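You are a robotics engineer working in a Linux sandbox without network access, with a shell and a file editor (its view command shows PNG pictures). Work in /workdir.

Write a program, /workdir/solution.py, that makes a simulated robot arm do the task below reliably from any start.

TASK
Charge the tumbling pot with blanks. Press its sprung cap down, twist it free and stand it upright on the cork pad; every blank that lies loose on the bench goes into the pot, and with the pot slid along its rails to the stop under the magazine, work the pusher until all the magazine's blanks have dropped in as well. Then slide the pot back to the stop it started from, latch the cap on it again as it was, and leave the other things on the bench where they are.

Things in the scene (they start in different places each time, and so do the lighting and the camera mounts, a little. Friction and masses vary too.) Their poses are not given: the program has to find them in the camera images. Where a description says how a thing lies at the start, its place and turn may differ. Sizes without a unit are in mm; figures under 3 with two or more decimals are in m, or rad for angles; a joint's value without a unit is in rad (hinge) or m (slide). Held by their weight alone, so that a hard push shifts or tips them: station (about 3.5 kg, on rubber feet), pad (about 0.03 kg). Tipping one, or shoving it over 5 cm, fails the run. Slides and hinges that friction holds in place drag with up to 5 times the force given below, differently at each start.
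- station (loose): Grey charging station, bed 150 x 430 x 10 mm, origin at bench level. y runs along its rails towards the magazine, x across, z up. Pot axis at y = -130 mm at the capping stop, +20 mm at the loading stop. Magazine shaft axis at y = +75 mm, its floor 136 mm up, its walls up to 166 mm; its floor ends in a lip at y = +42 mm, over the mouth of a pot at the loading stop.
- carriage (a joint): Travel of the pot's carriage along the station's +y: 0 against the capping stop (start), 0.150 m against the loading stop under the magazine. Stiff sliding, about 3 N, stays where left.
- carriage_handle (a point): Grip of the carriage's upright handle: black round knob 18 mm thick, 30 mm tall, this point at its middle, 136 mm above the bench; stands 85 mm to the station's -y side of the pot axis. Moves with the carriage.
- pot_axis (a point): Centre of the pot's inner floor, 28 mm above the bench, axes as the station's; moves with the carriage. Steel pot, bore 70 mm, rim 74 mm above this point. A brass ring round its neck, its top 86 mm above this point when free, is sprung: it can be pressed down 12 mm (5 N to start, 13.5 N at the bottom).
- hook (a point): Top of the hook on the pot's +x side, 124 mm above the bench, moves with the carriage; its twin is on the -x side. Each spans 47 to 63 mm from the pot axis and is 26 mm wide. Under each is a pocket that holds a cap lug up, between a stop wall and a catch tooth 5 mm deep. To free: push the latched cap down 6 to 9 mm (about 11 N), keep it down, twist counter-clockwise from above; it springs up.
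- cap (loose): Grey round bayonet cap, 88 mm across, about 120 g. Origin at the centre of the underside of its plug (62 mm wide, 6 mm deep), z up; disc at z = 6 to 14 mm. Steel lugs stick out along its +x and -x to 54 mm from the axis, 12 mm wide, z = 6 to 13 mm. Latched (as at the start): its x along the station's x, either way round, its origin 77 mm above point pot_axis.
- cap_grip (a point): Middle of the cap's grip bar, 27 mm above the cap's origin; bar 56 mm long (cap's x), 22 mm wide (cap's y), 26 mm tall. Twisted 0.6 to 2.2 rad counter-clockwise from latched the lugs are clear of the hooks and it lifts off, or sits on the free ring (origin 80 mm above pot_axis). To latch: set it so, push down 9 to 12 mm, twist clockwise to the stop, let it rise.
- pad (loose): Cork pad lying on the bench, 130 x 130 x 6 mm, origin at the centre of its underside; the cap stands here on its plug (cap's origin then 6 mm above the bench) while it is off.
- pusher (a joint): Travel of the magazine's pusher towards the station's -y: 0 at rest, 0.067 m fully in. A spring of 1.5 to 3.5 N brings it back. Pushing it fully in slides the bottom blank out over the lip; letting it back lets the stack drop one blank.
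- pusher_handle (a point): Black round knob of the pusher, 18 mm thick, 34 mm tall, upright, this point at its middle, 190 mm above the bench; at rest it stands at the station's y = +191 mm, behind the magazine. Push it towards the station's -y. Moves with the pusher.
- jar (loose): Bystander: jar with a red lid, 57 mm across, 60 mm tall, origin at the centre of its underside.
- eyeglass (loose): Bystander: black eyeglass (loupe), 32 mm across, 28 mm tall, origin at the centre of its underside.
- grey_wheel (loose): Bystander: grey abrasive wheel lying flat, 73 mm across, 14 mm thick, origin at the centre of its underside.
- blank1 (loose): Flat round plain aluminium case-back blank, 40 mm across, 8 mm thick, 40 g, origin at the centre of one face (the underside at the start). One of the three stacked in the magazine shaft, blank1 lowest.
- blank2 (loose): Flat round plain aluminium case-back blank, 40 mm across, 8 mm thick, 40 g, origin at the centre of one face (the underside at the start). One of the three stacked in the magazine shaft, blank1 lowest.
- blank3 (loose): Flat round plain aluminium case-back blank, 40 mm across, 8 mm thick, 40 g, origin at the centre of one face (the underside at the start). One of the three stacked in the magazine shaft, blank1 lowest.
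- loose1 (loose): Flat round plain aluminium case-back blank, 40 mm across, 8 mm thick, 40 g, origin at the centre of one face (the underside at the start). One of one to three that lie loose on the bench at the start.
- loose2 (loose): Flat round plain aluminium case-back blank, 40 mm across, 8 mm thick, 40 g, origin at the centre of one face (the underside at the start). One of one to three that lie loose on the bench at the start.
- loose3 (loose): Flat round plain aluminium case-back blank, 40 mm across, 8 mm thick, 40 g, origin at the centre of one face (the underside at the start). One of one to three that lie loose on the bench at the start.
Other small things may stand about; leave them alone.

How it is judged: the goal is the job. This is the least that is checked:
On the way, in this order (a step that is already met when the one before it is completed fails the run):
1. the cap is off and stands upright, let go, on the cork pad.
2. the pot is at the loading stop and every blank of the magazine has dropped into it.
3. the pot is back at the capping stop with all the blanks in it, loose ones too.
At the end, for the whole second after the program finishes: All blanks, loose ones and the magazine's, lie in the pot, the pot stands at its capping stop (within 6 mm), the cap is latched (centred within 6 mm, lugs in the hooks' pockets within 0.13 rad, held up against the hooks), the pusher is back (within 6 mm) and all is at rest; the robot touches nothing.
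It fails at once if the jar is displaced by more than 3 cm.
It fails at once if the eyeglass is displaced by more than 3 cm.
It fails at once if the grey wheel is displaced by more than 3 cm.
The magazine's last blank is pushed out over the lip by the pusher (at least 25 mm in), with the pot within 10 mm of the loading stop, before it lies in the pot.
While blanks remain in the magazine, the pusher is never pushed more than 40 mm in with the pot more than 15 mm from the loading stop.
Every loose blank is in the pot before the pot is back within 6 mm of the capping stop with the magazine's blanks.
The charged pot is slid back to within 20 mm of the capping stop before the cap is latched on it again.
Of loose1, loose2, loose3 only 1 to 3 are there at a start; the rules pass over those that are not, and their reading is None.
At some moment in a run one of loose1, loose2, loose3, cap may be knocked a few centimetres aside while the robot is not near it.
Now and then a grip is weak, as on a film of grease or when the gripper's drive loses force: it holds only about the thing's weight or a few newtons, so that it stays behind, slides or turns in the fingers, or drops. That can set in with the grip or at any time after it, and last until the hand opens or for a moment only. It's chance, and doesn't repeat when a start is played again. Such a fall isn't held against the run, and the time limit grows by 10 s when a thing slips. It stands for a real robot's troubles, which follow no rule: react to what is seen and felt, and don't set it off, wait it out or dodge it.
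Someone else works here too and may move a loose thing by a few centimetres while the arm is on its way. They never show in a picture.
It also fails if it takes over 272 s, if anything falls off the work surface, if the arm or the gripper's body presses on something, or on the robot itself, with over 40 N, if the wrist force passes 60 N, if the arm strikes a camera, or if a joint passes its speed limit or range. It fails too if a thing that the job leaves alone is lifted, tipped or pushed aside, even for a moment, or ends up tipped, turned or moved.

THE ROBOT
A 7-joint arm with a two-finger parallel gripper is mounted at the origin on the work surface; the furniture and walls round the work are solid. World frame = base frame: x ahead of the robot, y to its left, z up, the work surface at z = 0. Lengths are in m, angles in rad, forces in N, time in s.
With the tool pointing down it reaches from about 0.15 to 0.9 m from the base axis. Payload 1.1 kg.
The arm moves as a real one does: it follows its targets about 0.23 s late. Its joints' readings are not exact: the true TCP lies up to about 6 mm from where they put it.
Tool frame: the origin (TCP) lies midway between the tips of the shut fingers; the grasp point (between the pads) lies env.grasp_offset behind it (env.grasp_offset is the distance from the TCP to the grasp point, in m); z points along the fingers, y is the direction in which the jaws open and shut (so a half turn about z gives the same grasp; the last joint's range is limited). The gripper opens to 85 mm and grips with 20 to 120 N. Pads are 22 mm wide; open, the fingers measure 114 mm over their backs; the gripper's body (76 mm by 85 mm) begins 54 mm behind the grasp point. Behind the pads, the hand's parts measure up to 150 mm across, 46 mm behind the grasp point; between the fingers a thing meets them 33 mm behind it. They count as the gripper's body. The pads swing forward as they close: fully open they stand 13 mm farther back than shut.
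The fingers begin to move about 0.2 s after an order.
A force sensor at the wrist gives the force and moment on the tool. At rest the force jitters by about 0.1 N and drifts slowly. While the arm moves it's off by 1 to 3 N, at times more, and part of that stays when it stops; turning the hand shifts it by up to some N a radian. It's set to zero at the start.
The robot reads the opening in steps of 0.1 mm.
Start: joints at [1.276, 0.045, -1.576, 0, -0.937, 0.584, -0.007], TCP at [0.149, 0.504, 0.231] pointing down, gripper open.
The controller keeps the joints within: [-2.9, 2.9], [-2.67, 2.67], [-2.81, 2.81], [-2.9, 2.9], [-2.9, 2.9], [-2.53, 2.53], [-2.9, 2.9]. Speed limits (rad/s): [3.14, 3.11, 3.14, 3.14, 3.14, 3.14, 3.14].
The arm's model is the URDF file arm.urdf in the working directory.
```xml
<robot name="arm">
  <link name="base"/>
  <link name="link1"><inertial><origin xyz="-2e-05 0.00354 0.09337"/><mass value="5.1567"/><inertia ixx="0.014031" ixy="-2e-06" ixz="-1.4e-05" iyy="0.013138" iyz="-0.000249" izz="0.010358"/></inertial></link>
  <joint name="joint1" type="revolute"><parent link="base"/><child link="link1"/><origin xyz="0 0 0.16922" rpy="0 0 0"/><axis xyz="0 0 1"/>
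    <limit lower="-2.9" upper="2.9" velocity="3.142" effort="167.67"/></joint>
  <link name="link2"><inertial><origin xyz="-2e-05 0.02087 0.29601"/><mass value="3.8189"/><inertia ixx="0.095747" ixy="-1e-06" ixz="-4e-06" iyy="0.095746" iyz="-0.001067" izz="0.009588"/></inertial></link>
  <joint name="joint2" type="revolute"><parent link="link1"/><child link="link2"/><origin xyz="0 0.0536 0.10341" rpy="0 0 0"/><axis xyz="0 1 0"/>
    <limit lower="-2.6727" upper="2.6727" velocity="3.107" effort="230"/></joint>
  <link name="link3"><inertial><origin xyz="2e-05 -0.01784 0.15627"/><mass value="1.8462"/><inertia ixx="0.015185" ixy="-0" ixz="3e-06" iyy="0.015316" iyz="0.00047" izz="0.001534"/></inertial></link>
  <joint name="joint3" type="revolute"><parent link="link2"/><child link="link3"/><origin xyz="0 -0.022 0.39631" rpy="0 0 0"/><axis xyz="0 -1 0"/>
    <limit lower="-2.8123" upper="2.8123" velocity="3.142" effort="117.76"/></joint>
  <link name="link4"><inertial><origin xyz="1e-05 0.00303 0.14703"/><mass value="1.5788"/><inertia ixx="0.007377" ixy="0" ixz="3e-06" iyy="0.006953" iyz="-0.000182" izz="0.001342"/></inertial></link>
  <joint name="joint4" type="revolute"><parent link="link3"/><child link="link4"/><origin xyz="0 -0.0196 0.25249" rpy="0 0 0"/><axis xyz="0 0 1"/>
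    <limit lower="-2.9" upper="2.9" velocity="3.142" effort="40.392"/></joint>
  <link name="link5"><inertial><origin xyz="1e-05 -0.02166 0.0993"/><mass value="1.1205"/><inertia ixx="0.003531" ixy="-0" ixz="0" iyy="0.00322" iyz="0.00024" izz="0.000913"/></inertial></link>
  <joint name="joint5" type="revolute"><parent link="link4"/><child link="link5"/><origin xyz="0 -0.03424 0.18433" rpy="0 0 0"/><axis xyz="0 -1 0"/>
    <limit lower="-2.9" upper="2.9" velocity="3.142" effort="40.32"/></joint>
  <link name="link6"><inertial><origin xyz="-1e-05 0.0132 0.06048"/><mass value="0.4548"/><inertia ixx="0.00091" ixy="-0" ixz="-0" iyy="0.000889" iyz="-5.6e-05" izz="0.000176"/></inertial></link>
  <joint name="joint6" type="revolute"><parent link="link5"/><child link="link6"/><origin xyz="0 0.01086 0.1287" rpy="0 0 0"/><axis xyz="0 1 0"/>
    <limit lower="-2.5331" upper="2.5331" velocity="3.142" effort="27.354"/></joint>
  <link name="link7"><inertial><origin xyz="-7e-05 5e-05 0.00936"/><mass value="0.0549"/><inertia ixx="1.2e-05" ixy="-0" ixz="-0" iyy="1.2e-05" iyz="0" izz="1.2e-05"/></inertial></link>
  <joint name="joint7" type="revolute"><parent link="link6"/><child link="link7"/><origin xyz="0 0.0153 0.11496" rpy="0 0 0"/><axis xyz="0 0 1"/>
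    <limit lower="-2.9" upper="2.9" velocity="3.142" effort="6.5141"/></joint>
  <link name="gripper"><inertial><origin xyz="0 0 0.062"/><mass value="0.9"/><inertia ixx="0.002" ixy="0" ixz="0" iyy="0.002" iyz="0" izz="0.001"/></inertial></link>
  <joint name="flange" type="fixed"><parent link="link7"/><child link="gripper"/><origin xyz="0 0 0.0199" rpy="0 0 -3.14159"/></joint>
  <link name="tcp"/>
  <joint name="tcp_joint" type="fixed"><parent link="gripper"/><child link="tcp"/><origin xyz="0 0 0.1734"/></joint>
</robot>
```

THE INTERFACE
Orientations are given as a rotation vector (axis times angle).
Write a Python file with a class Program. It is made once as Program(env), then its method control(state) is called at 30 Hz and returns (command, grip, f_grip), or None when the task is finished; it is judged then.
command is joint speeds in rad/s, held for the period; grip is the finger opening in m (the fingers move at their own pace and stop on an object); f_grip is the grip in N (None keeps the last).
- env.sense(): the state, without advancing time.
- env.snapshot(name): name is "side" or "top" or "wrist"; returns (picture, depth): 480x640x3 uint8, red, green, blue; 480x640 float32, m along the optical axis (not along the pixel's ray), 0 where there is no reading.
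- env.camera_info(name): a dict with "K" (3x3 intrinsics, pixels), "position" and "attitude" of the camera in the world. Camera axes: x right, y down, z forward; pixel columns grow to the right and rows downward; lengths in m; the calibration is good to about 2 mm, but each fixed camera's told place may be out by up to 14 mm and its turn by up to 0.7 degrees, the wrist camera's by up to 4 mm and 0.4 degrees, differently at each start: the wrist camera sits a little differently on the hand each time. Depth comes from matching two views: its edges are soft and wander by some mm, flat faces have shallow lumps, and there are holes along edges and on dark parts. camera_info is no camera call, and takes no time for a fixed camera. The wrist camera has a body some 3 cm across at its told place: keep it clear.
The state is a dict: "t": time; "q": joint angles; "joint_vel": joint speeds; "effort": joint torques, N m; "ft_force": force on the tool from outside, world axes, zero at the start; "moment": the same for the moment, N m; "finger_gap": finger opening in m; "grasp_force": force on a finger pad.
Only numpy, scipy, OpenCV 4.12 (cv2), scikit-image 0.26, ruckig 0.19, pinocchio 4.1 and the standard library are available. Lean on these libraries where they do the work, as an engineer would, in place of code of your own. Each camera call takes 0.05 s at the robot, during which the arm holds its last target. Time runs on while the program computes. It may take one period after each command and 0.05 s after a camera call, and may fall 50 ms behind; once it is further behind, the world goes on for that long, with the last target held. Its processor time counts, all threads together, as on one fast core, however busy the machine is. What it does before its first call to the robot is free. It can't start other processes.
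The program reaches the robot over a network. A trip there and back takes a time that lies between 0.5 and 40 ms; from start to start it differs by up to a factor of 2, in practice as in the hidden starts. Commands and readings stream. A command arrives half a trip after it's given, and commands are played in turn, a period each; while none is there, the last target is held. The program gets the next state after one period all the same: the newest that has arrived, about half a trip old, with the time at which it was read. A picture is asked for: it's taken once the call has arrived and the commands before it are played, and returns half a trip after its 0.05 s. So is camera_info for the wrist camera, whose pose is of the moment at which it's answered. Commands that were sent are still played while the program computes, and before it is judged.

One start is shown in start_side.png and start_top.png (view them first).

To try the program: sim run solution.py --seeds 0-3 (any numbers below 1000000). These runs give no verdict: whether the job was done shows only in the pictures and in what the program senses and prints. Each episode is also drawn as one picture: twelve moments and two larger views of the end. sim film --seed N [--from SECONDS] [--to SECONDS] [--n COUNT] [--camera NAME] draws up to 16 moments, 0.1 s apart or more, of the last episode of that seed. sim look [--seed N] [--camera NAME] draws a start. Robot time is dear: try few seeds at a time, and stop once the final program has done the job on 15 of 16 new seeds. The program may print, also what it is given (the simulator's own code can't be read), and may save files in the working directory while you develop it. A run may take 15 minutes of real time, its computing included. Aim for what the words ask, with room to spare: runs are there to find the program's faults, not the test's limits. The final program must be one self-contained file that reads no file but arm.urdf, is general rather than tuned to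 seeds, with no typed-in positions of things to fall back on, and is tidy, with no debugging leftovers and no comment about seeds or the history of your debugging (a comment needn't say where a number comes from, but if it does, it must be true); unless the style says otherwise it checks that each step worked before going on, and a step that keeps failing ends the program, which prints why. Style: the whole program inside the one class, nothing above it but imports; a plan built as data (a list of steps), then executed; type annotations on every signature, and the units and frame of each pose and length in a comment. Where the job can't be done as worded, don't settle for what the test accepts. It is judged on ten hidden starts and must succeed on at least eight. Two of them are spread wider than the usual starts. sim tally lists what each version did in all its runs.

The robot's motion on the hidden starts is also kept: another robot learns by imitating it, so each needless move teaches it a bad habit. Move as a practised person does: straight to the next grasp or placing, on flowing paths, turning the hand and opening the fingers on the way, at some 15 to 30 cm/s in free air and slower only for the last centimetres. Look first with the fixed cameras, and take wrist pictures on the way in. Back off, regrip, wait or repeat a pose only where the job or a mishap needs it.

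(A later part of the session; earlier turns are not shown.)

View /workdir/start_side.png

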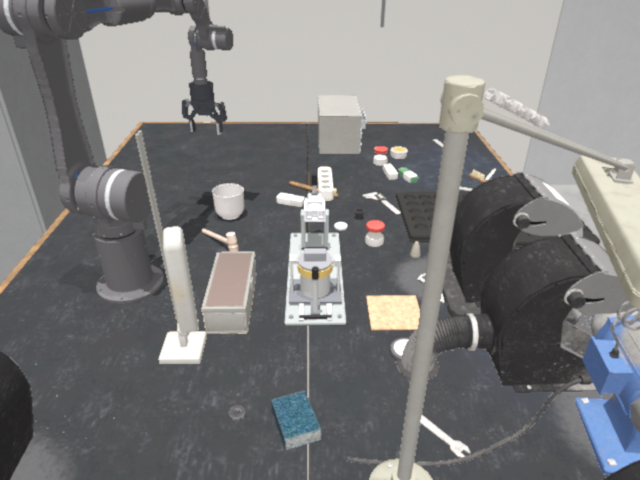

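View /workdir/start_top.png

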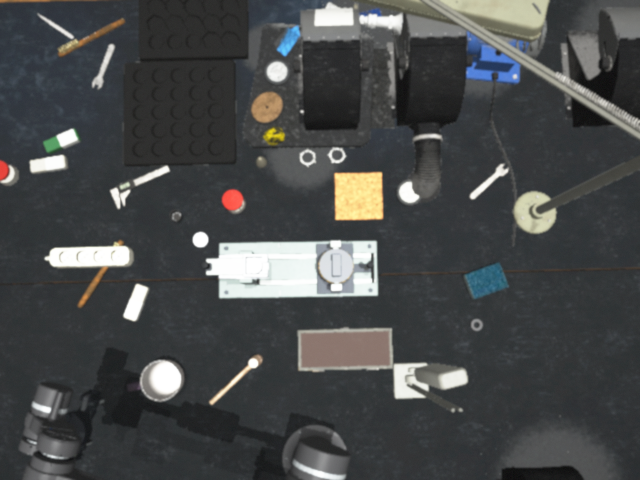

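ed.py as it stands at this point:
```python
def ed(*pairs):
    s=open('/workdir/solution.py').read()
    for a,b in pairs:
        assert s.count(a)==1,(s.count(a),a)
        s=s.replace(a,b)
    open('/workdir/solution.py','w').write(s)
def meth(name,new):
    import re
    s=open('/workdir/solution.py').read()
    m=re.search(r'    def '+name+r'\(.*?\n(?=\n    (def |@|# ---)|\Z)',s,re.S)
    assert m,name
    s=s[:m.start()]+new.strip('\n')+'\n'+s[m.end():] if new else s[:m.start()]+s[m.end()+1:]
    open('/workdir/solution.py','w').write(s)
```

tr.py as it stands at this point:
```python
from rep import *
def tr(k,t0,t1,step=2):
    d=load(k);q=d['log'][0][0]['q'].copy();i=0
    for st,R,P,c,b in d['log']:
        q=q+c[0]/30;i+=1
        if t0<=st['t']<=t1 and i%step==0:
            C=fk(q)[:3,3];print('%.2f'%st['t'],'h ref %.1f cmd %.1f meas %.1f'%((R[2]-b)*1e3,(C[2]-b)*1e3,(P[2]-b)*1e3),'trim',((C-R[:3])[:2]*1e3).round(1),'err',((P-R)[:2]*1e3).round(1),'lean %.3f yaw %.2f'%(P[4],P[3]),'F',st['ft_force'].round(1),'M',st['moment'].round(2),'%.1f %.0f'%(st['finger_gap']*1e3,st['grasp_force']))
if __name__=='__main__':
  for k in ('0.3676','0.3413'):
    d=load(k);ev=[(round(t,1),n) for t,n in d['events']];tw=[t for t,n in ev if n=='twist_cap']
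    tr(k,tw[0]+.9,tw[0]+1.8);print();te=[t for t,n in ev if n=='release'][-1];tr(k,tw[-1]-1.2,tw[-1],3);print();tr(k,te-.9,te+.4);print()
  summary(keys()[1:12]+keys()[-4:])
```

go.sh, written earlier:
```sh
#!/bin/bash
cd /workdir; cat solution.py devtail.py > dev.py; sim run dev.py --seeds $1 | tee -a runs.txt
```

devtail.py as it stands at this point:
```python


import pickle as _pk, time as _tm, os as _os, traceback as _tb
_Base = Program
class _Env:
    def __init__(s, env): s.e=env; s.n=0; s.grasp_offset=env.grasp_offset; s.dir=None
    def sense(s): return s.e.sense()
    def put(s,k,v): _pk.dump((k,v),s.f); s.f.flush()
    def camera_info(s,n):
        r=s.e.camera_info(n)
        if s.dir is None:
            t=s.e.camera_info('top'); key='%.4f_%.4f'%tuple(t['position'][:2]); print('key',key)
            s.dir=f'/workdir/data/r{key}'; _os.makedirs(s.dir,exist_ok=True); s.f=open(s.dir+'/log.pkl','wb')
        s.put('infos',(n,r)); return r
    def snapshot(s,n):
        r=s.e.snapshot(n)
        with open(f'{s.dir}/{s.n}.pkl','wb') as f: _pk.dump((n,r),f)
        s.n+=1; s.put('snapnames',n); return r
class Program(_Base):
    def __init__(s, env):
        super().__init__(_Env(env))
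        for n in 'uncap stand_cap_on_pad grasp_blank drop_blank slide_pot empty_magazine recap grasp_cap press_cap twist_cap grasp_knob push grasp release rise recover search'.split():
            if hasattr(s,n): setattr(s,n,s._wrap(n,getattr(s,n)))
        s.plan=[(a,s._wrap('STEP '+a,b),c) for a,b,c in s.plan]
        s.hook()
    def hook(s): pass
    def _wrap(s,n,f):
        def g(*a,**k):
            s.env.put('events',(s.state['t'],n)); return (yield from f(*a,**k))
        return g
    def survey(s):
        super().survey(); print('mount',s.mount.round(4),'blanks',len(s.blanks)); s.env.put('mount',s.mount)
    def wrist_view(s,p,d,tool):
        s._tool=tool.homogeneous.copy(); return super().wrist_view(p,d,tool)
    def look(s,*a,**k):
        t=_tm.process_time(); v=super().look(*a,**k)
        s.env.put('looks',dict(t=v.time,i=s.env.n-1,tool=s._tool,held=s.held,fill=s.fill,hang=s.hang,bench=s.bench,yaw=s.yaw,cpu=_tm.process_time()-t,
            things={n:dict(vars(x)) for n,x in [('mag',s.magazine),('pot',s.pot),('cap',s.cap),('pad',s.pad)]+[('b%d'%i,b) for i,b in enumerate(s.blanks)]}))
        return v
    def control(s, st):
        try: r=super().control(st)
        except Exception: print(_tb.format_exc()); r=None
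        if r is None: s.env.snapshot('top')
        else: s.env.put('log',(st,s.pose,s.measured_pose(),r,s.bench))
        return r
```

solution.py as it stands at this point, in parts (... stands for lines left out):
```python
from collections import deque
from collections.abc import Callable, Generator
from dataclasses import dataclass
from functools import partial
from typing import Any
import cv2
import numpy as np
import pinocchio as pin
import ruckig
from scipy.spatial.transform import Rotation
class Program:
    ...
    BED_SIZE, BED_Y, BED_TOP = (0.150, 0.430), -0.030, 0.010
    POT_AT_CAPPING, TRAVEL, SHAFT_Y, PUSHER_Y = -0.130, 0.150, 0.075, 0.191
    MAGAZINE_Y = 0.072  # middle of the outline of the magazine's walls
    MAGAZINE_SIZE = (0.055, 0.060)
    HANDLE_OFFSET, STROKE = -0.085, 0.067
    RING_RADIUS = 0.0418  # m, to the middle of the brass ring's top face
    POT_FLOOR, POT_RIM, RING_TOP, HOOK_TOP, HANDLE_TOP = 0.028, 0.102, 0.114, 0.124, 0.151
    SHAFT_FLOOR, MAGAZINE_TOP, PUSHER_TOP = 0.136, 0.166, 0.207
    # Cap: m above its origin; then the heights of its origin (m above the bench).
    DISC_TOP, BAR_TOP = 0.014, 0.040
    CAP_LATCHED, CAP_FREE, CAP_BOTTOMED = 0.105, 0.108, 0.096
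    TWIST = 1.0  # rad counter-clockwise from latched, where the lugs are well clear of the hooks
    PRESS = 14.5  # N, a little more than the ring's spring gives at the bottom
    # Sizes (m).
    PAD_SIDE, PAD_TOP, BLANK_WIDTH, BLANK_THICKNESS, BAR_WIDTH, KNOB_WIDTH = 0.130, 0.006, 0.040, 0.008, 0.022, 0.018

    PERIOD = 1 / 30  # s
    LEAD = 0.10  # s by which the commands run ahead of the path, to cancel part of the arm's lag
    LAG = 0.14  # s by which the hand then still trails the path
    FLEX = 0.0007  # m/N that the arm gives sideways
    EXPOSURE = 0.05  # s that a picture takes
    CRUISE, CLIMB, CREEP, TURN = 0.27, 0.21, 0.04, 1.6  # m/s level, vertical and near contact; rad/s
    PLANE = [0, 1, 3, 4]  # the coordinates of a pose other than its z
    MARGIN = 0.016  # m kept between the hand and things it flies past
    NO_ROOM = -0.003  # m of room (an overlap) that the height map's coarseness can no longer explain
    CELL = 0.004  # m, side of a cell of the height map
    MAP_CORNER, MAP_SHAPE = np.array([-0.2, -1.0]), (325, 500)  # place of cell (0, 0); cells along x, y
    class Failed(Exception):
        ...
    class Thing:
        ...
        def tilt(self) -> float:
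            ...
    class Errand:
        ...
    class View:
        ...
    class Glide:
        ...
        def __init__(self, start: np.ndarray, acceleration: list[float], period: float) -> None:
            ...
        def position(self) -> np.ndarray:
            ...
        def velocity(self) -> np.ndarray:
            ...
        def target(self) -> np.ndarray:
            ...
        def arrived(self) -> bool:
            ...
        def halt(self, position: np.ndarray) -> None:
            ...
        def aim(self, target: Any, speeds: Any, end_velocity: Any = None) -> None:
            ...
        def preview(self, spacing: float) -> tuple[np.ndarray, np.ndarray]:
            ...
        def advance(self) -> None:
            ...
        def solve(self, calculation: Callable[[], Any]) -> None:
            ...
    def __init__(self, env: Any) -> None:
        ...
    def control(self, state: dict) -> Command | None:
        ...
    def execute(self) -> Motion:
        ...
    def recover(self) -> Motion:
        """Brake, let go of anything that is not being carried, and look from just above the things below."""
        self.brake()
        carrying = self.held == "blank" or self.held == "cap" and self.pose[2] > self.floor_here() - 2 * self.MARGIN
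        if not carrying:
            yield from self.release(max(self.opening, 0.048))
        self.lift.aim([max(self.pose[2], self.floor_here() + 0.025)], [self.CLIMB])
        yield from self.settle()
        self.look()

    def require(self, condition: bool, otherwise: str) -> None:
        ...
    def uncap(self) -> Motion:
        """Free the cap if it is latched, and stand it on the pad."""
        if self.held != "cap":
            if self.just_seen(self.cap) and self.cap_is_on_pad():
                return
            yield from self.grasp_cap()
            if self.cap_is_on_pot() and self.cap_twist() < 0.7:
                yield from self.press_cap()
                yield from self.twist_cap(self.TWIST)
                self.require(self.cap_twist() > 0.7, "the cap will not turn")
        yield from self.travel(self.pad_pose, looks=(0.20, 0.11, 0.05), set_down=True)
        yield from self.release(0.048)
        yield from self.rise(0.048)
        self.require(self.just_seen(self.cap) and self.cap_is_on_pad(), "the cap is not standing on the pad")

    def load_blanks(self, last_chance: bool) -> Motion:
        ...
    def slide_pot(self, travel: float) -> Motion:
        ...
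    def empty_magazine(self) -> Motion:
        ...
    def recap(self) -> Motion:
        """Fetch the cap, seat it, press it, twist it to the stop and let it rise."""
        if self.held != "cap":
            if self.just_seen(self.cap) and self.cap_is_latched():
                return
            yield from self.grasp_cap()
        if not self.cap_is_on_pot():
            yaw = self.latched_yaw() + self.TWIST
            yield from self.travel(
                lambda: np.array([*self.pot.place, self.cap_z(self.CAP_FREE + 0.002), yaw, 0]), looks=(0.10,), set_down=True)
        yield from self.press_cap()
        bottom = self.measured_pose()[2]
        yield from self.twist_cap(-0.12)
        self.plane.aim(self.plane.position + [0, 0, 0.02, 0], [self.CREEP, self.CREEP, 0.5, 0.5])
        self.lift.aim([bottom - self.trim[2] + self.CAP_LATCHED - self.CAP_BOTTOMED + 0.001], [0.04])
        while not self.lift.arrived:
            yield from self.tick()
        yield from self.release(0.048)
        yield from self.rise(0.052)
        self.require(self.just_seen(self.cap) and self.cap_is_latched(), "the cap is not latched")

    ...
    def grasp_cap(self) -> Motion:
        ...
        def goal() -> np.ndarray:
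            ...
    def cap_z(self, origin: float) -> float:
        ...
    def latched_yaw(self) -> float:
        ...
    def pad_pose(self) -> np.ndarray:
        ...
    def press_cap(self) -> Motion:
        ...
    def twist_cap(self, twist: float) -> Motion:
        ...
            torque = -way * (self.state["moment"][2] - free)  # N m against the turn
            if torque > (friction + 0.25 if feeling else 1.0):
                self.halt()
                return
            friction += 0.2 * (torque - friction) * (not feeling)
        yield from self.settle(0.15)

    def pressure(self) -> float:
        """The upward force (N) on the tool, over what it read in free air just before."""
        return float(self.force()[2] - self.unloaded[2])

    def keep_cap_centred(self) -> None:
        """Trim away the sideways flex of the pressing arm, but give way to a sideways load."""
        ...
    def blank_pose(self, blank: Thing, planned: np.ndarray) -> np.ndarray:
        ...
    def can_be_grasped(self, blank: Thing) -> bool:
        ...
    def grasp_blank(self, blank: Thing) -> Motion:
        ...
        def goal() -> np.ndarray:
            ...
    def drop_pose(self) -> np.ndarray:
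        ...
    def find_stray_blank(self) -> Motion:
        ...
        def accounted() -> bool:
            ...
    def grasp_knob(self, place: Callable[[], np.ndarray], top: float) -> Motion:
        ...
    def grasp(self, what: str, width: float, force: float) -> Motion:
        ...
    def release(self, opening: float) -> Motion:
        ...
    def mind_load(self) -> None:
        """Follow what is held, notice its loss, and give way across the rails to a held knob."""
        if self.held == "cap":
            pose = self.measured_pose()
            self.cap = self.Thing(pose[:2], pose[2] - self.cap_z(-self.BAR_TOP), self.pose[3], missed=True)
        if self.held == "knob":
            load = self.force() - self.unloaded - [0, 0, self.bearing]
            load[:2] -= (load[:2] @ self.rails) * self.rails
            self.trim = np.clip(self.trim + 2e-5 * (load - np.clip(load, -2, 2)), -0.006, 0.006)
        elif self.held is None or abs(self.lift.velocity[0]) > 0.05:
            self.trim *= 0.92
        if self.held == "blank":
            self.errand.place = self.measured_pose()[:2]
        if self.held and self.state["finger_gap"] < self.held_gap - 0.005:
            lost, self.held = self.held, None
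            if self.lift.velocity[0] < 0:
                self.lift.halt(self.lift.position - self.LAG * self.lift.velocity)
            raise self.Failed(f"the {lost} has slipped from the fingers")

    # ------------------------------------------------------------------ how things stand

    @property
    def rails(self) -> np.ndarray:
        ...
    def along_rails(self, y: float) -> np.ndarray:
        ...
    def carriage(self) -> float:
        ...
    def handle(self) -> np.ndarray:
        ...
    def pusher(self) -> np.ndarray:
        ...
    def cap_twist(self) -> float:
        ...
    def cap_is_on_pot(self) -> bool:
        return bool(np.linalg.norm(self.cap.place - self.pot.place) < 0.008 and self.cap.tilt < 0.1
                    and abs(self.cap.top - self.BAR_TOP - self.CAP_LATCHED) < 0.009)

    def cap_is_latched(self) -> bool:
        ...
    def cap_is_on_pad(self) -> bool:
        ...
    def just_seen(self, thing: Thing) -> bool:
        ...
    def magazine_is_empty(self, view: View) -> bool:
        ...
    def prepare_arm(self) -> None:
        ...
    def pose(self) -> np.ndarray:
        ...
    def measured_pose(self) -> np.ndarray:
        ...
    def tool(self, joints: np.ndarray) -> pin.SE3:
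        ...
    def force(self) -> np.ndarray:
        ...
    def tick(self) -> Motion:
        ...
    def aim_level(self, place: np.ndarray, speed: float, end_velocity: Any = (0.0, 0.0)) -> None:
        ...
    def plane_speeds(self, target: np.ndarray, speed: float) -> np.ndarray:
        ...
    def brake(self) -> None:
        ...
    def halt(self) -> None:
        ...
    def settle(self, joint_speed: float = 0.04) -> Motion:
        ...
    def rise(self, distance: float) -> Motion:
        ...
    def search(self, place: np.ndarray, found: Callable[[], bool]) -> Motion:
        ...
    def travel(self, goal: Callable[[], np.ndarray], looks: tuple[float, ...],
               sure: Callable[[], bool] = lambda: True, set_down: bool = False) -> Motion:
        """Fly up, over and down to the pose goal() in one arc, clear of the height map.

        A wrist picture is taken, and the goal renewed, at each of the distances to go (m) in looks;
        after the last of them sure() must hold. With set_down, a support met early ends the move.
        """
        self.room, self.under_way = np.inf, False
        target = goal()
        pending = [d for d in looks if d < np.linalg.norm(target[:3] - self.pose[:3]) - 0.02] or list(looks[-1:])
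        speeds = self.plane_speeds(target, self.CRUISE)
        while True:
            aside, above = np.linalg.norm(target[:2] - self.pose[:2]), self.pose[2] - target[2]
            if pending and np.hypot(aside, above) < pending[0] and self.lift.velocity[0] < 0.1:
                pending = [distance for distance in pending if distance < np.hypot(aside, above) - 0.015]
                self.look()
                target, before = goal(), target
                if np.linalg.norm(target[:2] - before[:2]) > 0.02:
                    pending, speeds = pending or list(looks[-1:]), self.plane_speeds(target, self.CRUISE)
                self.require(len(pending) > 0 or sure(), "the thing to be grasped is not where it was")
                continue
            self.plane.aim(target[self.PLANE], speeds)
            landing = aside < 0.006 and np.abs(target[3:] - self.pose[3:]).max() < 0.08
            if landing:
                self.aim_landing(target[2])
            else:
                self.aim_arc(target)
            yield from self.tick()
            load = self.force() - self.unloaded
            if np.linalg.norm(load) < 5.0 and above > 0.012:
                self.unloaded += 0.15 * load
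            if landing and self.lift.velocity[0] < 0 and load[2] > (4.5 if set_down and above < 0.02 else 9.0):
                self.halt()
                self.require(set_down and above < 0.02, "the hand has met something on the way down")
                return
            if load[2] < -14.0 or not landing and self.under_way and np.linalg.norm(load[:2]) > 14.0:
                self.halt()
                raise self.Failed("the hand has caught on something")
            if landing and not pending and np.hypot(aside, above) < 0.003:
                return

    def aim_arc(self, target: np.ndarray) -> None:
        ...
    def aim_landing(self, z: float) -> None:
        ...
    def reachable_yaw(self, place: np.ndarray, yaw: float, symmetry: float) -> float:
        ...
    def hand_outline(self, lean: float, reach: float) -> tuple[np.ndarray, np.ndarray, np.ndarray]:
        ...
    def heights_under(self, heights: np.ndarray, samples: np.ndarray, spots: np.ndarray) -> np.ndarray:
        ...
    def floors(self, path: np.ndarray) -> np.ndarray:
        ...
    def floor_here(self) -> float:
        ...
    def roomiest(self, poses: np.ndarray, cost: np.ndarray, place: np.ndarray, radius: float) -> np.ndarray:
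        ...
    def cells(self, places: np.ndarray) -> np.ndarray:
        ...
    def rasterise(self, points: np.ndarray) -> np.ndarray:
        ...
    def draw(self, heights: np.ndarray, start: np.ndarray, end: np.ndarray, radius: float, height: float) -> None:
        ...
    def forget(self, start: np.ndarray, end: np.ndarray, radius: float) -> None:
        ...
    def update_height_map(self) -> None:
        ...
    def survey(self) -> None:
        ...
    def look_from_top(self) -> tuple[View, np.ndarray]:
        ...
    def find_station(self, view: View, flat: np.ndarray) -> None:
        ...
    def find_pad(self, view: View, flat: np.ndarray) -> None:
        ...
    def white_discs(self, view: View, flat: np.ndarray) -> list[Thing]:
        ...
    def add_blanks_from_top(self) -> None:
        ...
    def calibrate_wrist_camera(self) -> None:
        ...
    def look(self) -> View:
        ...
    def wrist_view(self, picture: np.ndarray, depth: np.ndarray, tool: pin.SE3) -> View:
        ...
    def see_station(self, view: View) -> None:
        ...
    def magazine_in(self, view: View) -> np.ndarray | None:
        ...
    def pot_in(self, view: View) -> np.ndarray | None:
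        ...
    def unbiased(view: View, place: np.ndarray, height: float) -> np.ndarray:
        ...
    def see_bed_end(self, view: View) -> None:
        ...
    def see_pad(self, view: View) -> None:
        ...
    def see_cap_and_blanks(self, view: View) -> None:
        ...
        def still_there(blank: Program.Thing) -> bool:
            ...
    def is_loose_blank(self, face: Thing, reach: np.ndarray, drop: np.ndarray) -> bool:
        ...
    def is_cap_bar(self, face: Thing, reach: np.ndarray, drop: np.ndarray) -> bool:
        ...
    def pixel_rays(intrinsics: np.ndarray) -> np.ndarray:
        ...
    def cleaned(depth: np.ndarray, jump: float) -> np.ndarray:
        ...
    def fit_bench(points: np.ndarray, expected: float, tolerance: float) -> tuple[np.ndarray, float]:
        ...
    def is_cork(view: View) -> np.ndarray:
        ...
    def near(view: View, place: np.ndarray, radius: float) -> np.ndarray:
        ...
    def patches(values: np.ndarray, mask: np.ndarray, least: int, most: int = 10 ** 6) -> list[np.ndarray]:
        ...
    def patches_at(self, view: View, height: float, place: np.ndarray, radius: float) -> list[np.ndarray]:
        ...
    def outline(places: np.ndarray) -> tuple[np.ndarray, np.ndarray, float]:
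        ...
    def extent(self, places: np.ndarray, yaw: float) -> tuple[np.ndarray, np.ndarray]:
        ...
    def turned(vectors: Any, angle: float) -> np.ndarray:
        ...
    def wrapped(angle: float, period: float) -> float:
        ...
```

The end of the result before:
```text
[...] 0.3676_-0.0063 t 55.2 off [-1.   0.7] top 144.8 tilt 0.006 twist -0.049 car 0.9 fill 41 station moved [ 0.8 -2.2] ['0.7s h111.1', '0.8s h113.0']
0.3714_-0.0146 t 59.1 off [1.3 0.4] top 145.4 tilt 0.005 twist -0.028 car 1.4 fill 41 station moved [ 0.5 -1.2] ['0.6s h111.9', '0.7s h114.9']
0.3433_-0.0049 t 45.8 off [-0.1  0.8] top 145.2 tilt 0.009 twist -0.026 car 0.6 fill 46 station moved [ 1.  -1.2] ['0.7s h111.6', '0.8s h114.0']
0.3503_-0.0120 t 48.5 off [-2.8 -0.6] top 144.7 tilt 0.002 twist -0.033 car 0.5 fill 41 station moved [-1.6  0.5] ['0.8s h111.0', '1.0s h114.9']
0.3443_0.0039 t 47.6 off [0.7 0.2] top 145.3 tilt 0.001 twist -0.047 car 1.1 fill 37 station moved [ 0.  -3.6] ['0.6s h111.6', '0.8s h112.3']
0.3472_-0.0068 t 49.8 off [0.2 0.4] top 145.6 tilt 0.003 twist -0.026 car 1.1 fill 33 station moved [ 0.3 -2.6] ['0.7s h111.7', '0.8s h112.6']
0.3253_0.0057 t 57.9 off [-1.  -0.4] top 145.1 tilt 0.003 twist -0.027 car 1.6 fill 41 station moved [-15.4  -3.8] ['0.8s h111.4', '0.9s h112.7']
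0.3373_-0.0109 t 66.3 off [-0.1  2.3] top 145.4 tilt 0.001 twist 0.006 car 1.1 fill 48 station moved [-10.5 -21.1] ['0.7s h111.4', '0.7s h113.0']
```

```bash
cd /workdir && cat > e10.py <<'E'
from ed import *
ed(('''        carrying = self.held == "blank" or self.held == "cap" and self.pose[2] > self.floor_here() - 2 * self.MARGIN
        if not carrying:
''','''        carrying = self.held == "blank" or self.held == "cap" and not self.cap_is_on_pot()
        if not carrying or self.pressure() < self.SNAG:
'''),
('''    PRESS = 14.5  # N, a little more than the ring's spring gives at the bottom
''','''    PRESS = 14.5  # N, a little more than the ring's spring gives at the bottom
    SNAG = -4.0  # N of upward force on the tool below which something is holding it down
'''),
('''            if self.cap_is_on_pot() and self.cap_twist() < 0.7:
                yield from self.press_cap()
                yield from self.twist_cap(self.TWIST)
                self.require(self.cap_twist() > 0.7, "the cap will not turn")
''','''            off_centre = np.linalg.norm(self.cap.place - self.pot.place) > 0.002
            if self.cap_is_on_pot() and (self.cap_twist() < 0.7 or off_centre):
                yield from self.press_cap()
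                yield from self.twist_cap(self.TWIST)
                self.require(self.cap_twist() > 0.7, "the cap will not turn")
                yield from self.raise_cap(self.cap_z(self.CAP_FREE) + 0.02)
                self.require(self.pressure() >= self.SNAG, "the cap has caught under a hook")
'''),
('''        self.lift.aim([bottom - self.trim[2] + self.CAP_LATCHED - self.CAP_BOTTOMED + 0.001], [0.04])
        while not self.lift.arrived:
            yield from self.tick()
''','''        yield from self.raise_cap(bottom - self.trim[2] + self.CAP_LATCHED - self.CAP_BOTTOMED + 0.001)
'''),
('''    def pressure(self)''','''    def raise_cap(self, z: float) -> Motion:
        """Ease the hand up towards this world z (m) until the cap is up on the free ring, or is held down.

        The disc passes the hooks with 3 mm to spare, so the trim against the arm's flex must fade with the load.
        """
        self.lift.aim([z], [self.CREEP])
        while not self.lift.arrived and self.measured_pose()[2] < self.cap_z(self.CAP_FREE - 0.002):
            yield from self.tick()
            self.trim[:2] *= 0.88
            self.keep_cap_centred()
            if self.pressure() < self.SNAG:
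                self.halt()

    def pressure(self)'''),
('''        """Follow what is held, notice its loss, and give way across the rails to a held knob."""
''','''        """Follow what is held, notice its loss or a snag, and give way across the rails to a held knob."""
'''),
('''            raise self.Failed(f"the {lost} has slipped from the fingers")
''','''            raise self.Failed(f"the {lost} has slipped from the fingers")
        if self.lift.velocity[0] > self.CREEP + 0.001 and self.pressure() < 2.5 * self.SNAG:
            self.halt()
            raise self.Failed("the hand is being held down")
'''),
('''            if load[2] < -14.0 or not landing and self.under_way and np.linalg.norm(load[:2]) > 14.0:
''','''            if not landing and self.under_way and np.linalg.norm(load[:2]) > 14.0:
'''),
('''        return bool(np.linalg.norm(self.cap.place - self.pot.place) < 0.008 and self.cap.tilt < 0.1
                    and abs(self.cap.top - self.BAR_TOP - self.CAP_LATCHED) < 0.009)
''','''        return bool(np.linalg.norm(self.cap.place - self.pot.place) < 0.008 and self.cap.tilt < 0.1
                    and abs(self.cap.top - self.BAR_TOP - self.CAP_FREE) < 0.014)
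'''))
E
python3 e10.py
cat > hook3.py <<'E'
    def hook(s): s.n_up=0
    def raise_cap(s,z):
        s.env.put('events',(s.state['t'],'raise_cap'))
        yield from super().raise_cap(z)
    def press_cap(s):
        s.n_up+=1
        if s.n_up==1: s.pot.place=s.pot.place+s.turned([SHIFT,0],s.yaw)
        yield from super().press_cap()
    def uncap(s):
        yield from super().uncap()
        if SHIFT: s.plan[:]=s.plan[:1]
E
sed -i "s/press_cap twist_cap/press_cap twist_cap raise_cap/" devtail.py
./go.sh 100,121 2>&1 | grep -v picture; python3 -c "
from tr import *
for k in keys()[-2:]:
    d=load(k)
    for t,n in d['events']:
        if n=='raise_cap': tr(k,t-.1,t+1.0);print()
summary(keys()[-2:])
"
```

```text
seed 100: ran (59.2 s)
  peaks (forces smoothed over 0.04 s; joint_speed as a share of its limit): {'wrist_N': 21.85, 'joint_speed': 0.43}; upsets: ['cap knocked at 10.8 s']
  printed:
    key 0.3373_-0.0109
    mount [ 0.0797  0.0102 -0.1407] blanks 3
    Done: the pot is charged and capped.
seed 121: ran (56.75 s, 0.05 s of it while the program computed)
  peaks (forces smoothed over 0.04 s; joint_speed as a share of its limit): {'wrist_N': 22.37, 'joint_speed': 0.42}; upsets: ['pad was moved 15 mm at 8.0 s']
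  printed:
    key 0.3253_0.0057
    mount [ 0.0746  0.0073 -0.1393] blanks 3
    Done: the pot is charged and capped.
2 run
6.32 h ref 108.6 cmd 110.3 meas 111.6 trim [-4.7  0.2] err [0.2 0.2] lean -0.002 yaw 1.00 F [ 1.8  0.3 16.4] M [ 0.13  0.17 -0.11] 20.9 65
6.38 h ref 108.6 cmd 110.7 meas 111.6 trim [-4.7  0.2] err [0.1 0.2] lean -0.002 yaw 1.01 F [ 1.   1.  15.6] M [ 0.12  0.13 -0.14] 20.9 65
6.45 h ref 109.6 cmd 114.2 meas 111.7 trim [-3.6  0.1] err [0.1 0.3] lean -0.002 yaw 1.02 F [ 0.5  0.7 15.8] M [ 0.11  0.11 -0.13] 20.9 65
6.52 h ref 112.1 cmd 117.8 meas 111.7 trim [-2.8  0.1] err [0.1 0.3] lean -0.002 yaw 1.02 F [ 0.2  0.4 14.1] M [ 0.09  0.12 -0.12] 20.9 64
6.58 h ref 114.7 cmd 120.5 meas 111.7 trim [-2.2  0. ] err [0.  0.3] lean -0.002 yaw 1.02 F [ 1.  -0.  11.1] M [-0.   -0.05 -0.1 ] 20.9 64
6.65 h ref 117.4 cmd 123.1 meas 112.1 trim [-1.7 -0. ] err [-0.1  0.3] lean -0.002 yaw 1.02 F [ 1.9 -0.7 10.3] M [-0.09 -0.23 -0.04] 20.9 64
6.72 h ref 120.1 cmd 125.8 meas 113.3 trim [-1.3 -0. ] err [-0.1  0.3] lean -0.002 yaw 1.02 F [ 1.9 -0.4  9.4] M [-0.09 -0.18 -0.04] 20.9 64
6.78 h ref 122.7 cmd 128.5 meas 115.4 trim [-1.  -0.1] err [-0.   0.3] lean -0.002 yaw 1.02 F [1.4 0.3 8.7] M [-0.1  -0.16 -0.05] 20.9 63
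6.85 h ref 125.4 cmd 131.1 meas 117.7 trim [-0.8 -0.1] err [0.  0.3] lean -0.001 yaw 1.02 F [ 0.8 -0.2  7.4] M [-0.09 -0.14 -0.05] 20.9 63
6.92 h ref 128.1 cmd 133.8 meas 120.0 trim [-0.6 -0.1] err [0.  0.3] lean -0.001 yaw 1.02 F [0.7 0.3 5.4] M [-0.11 -0.18 -0.04] 20.9 63
6.98 h ref 130.8 cmd 136.8 meas 122.3 trim [-0.5 -0.1] err [0.  0.3] lean -0.001 yaw 1.02 F [ 1.  -0.6  3.1] M [-0.14 -0.23 -0.03] 20.9 63
7.05 h ref 134.5 cmd 143.2 meas 124.8 trim [-0.4 -0.1] err [-0.7  0.5] lean -0.000 yaw 1.02 F [-0.1  0.4 -1.4] M [-0.02 -0.02 -0.01] 20.9 62
7.12 h ref 140.3 cmd 151.7 meas 127.6 trim [-0.1  0.2] err [-2.   0.8] lean 0.001 yaw 1.02 F [ 0.5  0.8 -1. ] M [ 0.03 -0.15  0.  ] 20.9 62
7.18 h ref 147.2 cmd 158.4 meas 132.0 trim [2.1 2.7] err [-2.6 -0.2] lean 0.001 yaw 1.02 F [-0.9  0.3 -2. ] M [-0.02  0.01  0.  ] 20.9 62
7.25 h ref 153.1 cmd 161.4 meas 138.2 trim [6.3 7.6] err [-5.  -3.7] lean 0.001 yaw 1.02 F [-0.2  0.2 -0.4] M [ 0.02  0.01 -0.01] 20.9 62
7.32 h ref 156.5 cmd 160.0 meas 145.4 trim [10.9 12.9] err [ -9.5 -10.6] lean 0.000 yaw 1.02 F [-0.7 -0.3 -1.1] M [-0.06  0.05 -0.01] 20.9 62
7.38 h ref 157.1 cmd 157.6 meas 152.1 trim [15.  17.7] err [-14.9 -18.7] lean -0.000 yaw 1.02 F [-2.4 -1.2 -2.6] M [-0.09  0.03 -0.  ] 20.9 62

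53.83 h ref 110.3 cmd 112.3 meas 112.7 trim [-3.6  1.7] err [-0.2 -0.1] lean -0.005 yaw -0.02 F [ 0.2 -0.8 14.3] M [0.07 0.08 0.12] 20.9 64
53.89 h ref 110.3 cmd 112.7 meas 112.7 trim [-3.6  1.7] err [-0.2 -0.1] lean -0.005 yaw -0.03 F [ 0.9  2.4 14.4] M [0.62 0.   0.58] 20.9 64
53.96 h ref 111.3 cmd 116.2 meas 112.7 trim [-2.8  1.3] err [-0.2 -0.1] lean -0.005 yaw -0.04 F [ 0.   2.6 13.9] M [ 0.67 -0.    1.26] 20.9 65
54.02 h ref 113.7 cmd 119.8 meas 112.7 trim [-2.1  1. ] err [-0.2 -0.1] lean -0.005 yaw -0.05 F [ 0.5  3.  12.6] M [ 0.64 -0.04  1.33] 20.9 65
54.09 h ref 116.4 cmd 122.4 meas 112.8 trim [-1.6  0.8] err [-0.2 -0. ] lean -0.005 yaw -0.04 F [0.7 2.9 8.5] M [ 0.67 -0.06  0.85] 20.9 63
54.16 h ref 119.0 cmd 124.5 meas 113.2 trim [-1.2  0.6] err [-0.2 -0. ] lean -0.006 yaw -0.03 F [ 1.5  2.  10. ] M [ 0.54 -0.24  0.31] 20.9 63
54.23 h ref 120.5 cmd 123.4 meas 114.6 trim [-0.9  0.5] err [-0.3 -0. ] lean -0.005 yaw -0.02 F [1.9 0.9 9.8] M [ 0.36 -0.22 -0.01] 20.9 63
54.29 h ref 120.6 cmd 122.5 meas 116.7 trim [-0.7  0.4] err [-0.3 -0.1] lean -0.004 yaw -0.02 F [ 0.4 -0.4  9. ] M [ 0.13 -0.05 -0.06] 20.9 63
54.36 h ref 120.6 cmd 122.2 meas 118.2 trim [-0.6  0.3] err [-0.3 -0.1] lean -0.003 yaw -0.02 F [-0.3  0.1  7.7] M [ 0.07  0.06 -0.07] 20.9 63
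54.42 h ref 120.6 cmd 122.0 meas 118.7 trim [-0.5  0.3] err [-0.3 -0.1] lean -0.002 yaw -0.01 F [-1.3 -0.4  7.4] M [ 0.07  0.08 -0.06] 20.9 63
54.49 h ref 120.6 cmd 121.8 meas 118.9 trim [-0.4  0.2] err [-0.2 -0.1] lean -0.002 yaw -0.01 F [-0.3 -0.6  6.2] M [-0.09  0.1   0.02] 23.4 3
54.56 h ref 121.0 cmd 123.3 meas 119.0 trim [-0.4  0.2] err [-0.  -0.2] lean -0.003 yaw -0.01 F [ 0.2 -0.5  6.1] M [-0.13  0.02 -0.01] 33.0 3
54.62 h ref 123.1 cmd 129.5 meas 119.1 trim [-0.3  0.2] err [ 0.  -0.2] lean -0.003 yaw -0.01 F [ 0.  -1.1  5.2] M [-0.14  0.02  0.01] 42.9 3
54.69 h ref 128.8 cmd 141.1 meas 119.1 trim [-0.3  0.1] err [-0.4 -0. ] lean -0.001 yaw -0.01 F [ 0. -0.  0.] M [-0.01 -0.01  0.01] 47.9 0
54.76 h ref 138.5 cmd 156.3 meas 120.2 trim [-0.2  0.1] err [-1.6  0.3] lean 0.003 yaw -0.01 F [-1.  -0.4 -1.3] M [0.   0.01 0.01] 48.0 0
54.83 h ref 151.2 cmd 172.1 meas 125.0 trim [-0.2  0.1] err [-2.1  0.4] lean 0.006 yaw -0.01 F [-0.7  0.1 -0.4] M [-0.01  0.02  0.01] 48.0 0
54.89 h ref 165.1 cmd 186.6 meas 134.3 trim [-0.2  0.1] err [-1.6  0.3] lean 0.005 yaw -0.01 F [-0.   1.1 -0.6] M [-0.02  0.01  0.  ] 48.0 0

6.29 h ref 108.7 cmd 110.5 meas 111.7 trim [-4.2  1.6] err [ 0.5 -0.2] lean -0.003 yaw 0.82 F [ 0.2  0.6 17.9] M [ 0.19  0.15 -0.15] 20.9 65
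6.36 h ref 108.7 cmd 110.9 meas 111.7 trim [-4.2  1.6] err [ 0.4 -0.2] lean -0.003 yaw 0.83 F [ 0.9  0.6 16.8] M [ 0.16  0.13 -0.14] 20.9 65
6.42 h ref 109.7 cmd 114.4 meas 111.7 trim [-3.3  1.3] err [ 0.4 -0.1] lean -0.003 yaw 0.84 F [ 0.5  0.4 16.1] M [ 0.14  0.07 -0.14] 20.9 65
6.49 h ref 112.2 cmd 117.9 meas 111.7 trim [-2.6  1. ] err [ 0.3 -0.1] lean -0.003 yaw 0.84 F [ 0.4  0.5 13.3] M [ 0.1   0.07 -0.11] 20.9 64
6.56 h ref 114.8 cmd 120.6 meas 111.9 trim [-2.   0.8] err [ 0.3 -0.1] lean -0.003 yaw 0.84 F [ 0.9 -0.2 11.9] M [ 0.   -0.01 -0.09] 20.9 64
6.62 h ref 117.5 cmd 123.3 meas 112.3 trim [-1.6  0.6] err [ 0.2 -0.1] lean -0.003 yaw 0.85 F [ 1.9 -0.7 11.5] M [-0.1  -0.16 -0.05] 20.9 64
6.69 h ref 120.2 cmd 125.9 meas 113.7 trim [-1.3  0.5] err [ 0.1 -0. ] lean -0.003 yaw 0.85 F [ 2.3 -0.2 10.2] M [-0.13 -0.17 -0.01] 20.9 64
6.76 h ref 122.8 cmd 128.6 meas 115.8 trim [-1.   0.4] err [ 0.1 -0.1] lean -0.002 yaw 0.85 F [ 1.1 -0.6  8.2] M [-0.13 -0.13 -0.05] 20.9 64
6.83 h ref 125.5 cmd 131.3 meas 118.1 trim [-0.8  0.3] err [ 0.1 -0.1] lean -0.002 yaw 0.85 F [ 0.9 -0.9  6.9] M [-0.12 -0.12 -0.05] 20.9 64
6.89 h ref 128.2 cmd 133.9 meas 120.3 trim [-0.6  0.2] err [ 0.1 -0.1] lean -0.001 yaw 0.85 F [-0.2 -0.1  5.7] M [-0.15 -0.15 -0.04] 20.9 63
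6.96 h ref 131.1 cmd 138.3 meas 122.6 trim [-0.6  0.2] err [ 0.1 -0. ] lean -0.001 yaw 0.85 F [ 0.9 -0.2  3.8] M [-0.16 -0.19 -0.  ] 20.9 63
7.03 h ref 135.9 cmd 146.5 meas 125.0 trim [-0.5  0.2] err [-1.   0.4] lean 0.000 yaw 0.85 F [-0.5 -0.1 -1.4] M [-0.02 -0.01  0.  ] 20.9 62
7.09 h ref 142.7 cmd 154.7 meas 128.3 trim [-0.1  0.2] err [-1.9  0.7] lean 0.001 yaw 0.85 F [ 0.7 -0.5 -2.8] M [-0.03 -0.07 -0.01] 20.9 62
7.16 h ref 149.6 cmd 160.4 meas 133.8 trim [2.5 0.6] err [-2.8  0.6] lean 0.001 yaw 0.85 F [-0.4 -0.3 -1.3] M [-0.    0.01  0.  ] 20.9 62
7.22 h ref 154.9 cmd 161.6 meas 141.0 trim [7.3 1.3] err [-5.5 -0.1] lean 0.001 yaw 0.85 F [-0.   0.4 -1.2] M [-0.01  0.04 -0.  ] 20.9 62
7.29 h ref 157.1 cmd 159.2 meas 148.5 trim [12.7  2.2] err [-10.3  -1.4] lean 0.000 yaw 0.85 F [-0.7 -1.1 -0.3] M [-0.02  0.05  0.01] 20.9 62
7.36 h ref 157.0 cmd 156.9 meas 155.2 trim [18.  3.] err [-16.5  -2.9] lean -0.001 yaw 0.85 F [-1.4  0.1 -0.6] M [-0.02  0.05 -0.01] 20.9 62

56.27 h ref 109.8 cmd 111.8 meas 112.3 trim [-3.6  2. ] err [-0.1 -0.1] lean -0.005 yaw -0.17 F [-0.4  0.7 15.1] M [0.06 0.08 0.13] 20.9 64
56.33 h ref 109.8 cmd 111.8 meas 112.3 trim [-3.5  2. ] err [-0.2 -0.1] lean -0.005 yaw -0.19 F [-1.6 -1.4 15.3] M [-0.27  0.22  0.3 ] 21.0 64
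56.40 h ref 110.1 cmd 113.5 meas 112.3 trim [-3.1  1.7] err [-0.2 -0.1] lean -0.005 yaw -0.20 F [-1.4 -1.6 14.7] M [-0.32  0.21  1.08] 21.0 65
56.47 h ref 111.9 cmd 117.8 meas 112.3 trim [-2.4  1.4] err [-0.2 -0.1] lean -0.005 yaw -0.21 F [-1.6 -1.9 14. ] M [-0.33  0.19  1.37] 21.0 65
56.53 h ref 114.6 cmd 120.6 meas 112.4 trim [-1.8  1.1] err [-0.2 -0.1] lean -0.005 yaw -0.20 F [-1.4 -1.8 10.2] M [-0.36  0.12  1.08] 20.9 64
56.60 h ref 117.2 cmd 123.3 meas 112.6 trim [-1.4  0.8] err [-0.2 -0.1] lean -0.006 yaw -0.19 F [-1.7 -1.7  9.2] M [-0.29  0.22  0.51] 20.9 63
56.67 h ref 119.5 cmd 124.0 meas 113.5 trim [-1.   0.7] err [-0.2 -0.1] lean -0.006 yaw -0.19 F [-0.2 -2.   9.3] M [-0.37 -0.01  0.06] 20.9 63
56.73 h ref 120.2 cmd 122.4 meas 115.4 trim [-0.8  0.5] err [-0.2 -0.1] lean -0.005 yaw -0.18 F [-0.5 -0.5  8.4] M [-0.2  -0.   -0.09] 20.9 63
56.80 h ref 120.2 cmd 122.0 meas 117.3 trim [-0.7  0.4] err [-0.2 -0.1] lean -0.004 yaw -0.18 F [-1.1  0.4  8.4] M [-0.03  0.07 -0.09] 20.9 63
56.87 h ref 120.2 cmd 121.7 meas 118.1 trim [-0.6  0.4] err [-0.2 -0.1] lean -0.003 yaw -0.18 F [-1.4  0.8  7.5] M [ 0.01  0.06 -0.07] 20.9 63
56.93 h ref 120.2 cmd 121.5 meas 118.4 trim [-0.5  0.3] err [-0.2 -0.1] lean -0.003 yaw -0.17 F [-1.7  0.4  7.3] M [ 0.01  0.08 -0.07] 20.9 63
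57.00 h ref 120.3 cmd 121.7 meas 118.6 trim [-0.4  0.3] err [-0.  -0.1] lean -0.003 yaw -0.17 F [-1.6 -0.1  7.2] M [-0.1   0.08 -0.01] 29.2 3
57.07 h ref 121.3 cmd 125.3 meas 118.6 trim [-0.3  0.2] err [ 0.1 -0.2] lean -0.003 yaw -0.17 F [-1.5 -0.1  6.5] M [-0.12  0.03 -0.01] 39.1 3
57.13 h ref 125.1 cmd 134.4 meas 118.6 trim [-0.3  0.2] err [-0.  -0.1] lean -0.003 yaw -0.17 F [-0.9  0.5  0.3] M [ 0.01  0.   -0.  ] 47.6 0
57.20 h ref 132.8 cmd 148.0 meas 118.9 trim [-0.2  0.2] err [-1.   0.3] lean 0.001 yaw -0.17 F [-0.9  0.1 -0. ] M [-0.01  0.02 -0.01] 48.0 0
57.27 h ref 144.2 cmd 163.9 meas 122.0 trim [-0.2  0.1] err [-2.   0.7] lean 0.005 yaw -0.17 F [-1.7  1.  -0. ] M [ 0.01  0.01 -0.01] 48.0 0
57.33 h ref 157.7 cmd 179.2 meas 129.6 trim [-0.2  0.1] err [-1.9  0.6] lean 0.006 yaw -0.17 F [-0.9  1.3 -1.4] M [ 0.01  0.01 -0.  ] 48.0 0

0.3253_0.0057 t 55.1 off [-0.1 -0.2] top 145.2 tilt 0.002 twist -0.033 car 0.9 fill 65 station moved [ 1.2 -0.4] ['0.7s h111.6', '0.9s h112.7']
0.3373_-0.0109 t 57.6 off [0.  0.1] top 145.4 tilt 0.000 twist -0.046 car 1.3 fill 55 station moved [-2.4  0.2] ['0.6s h111.7', '0.8s h112.3']
```

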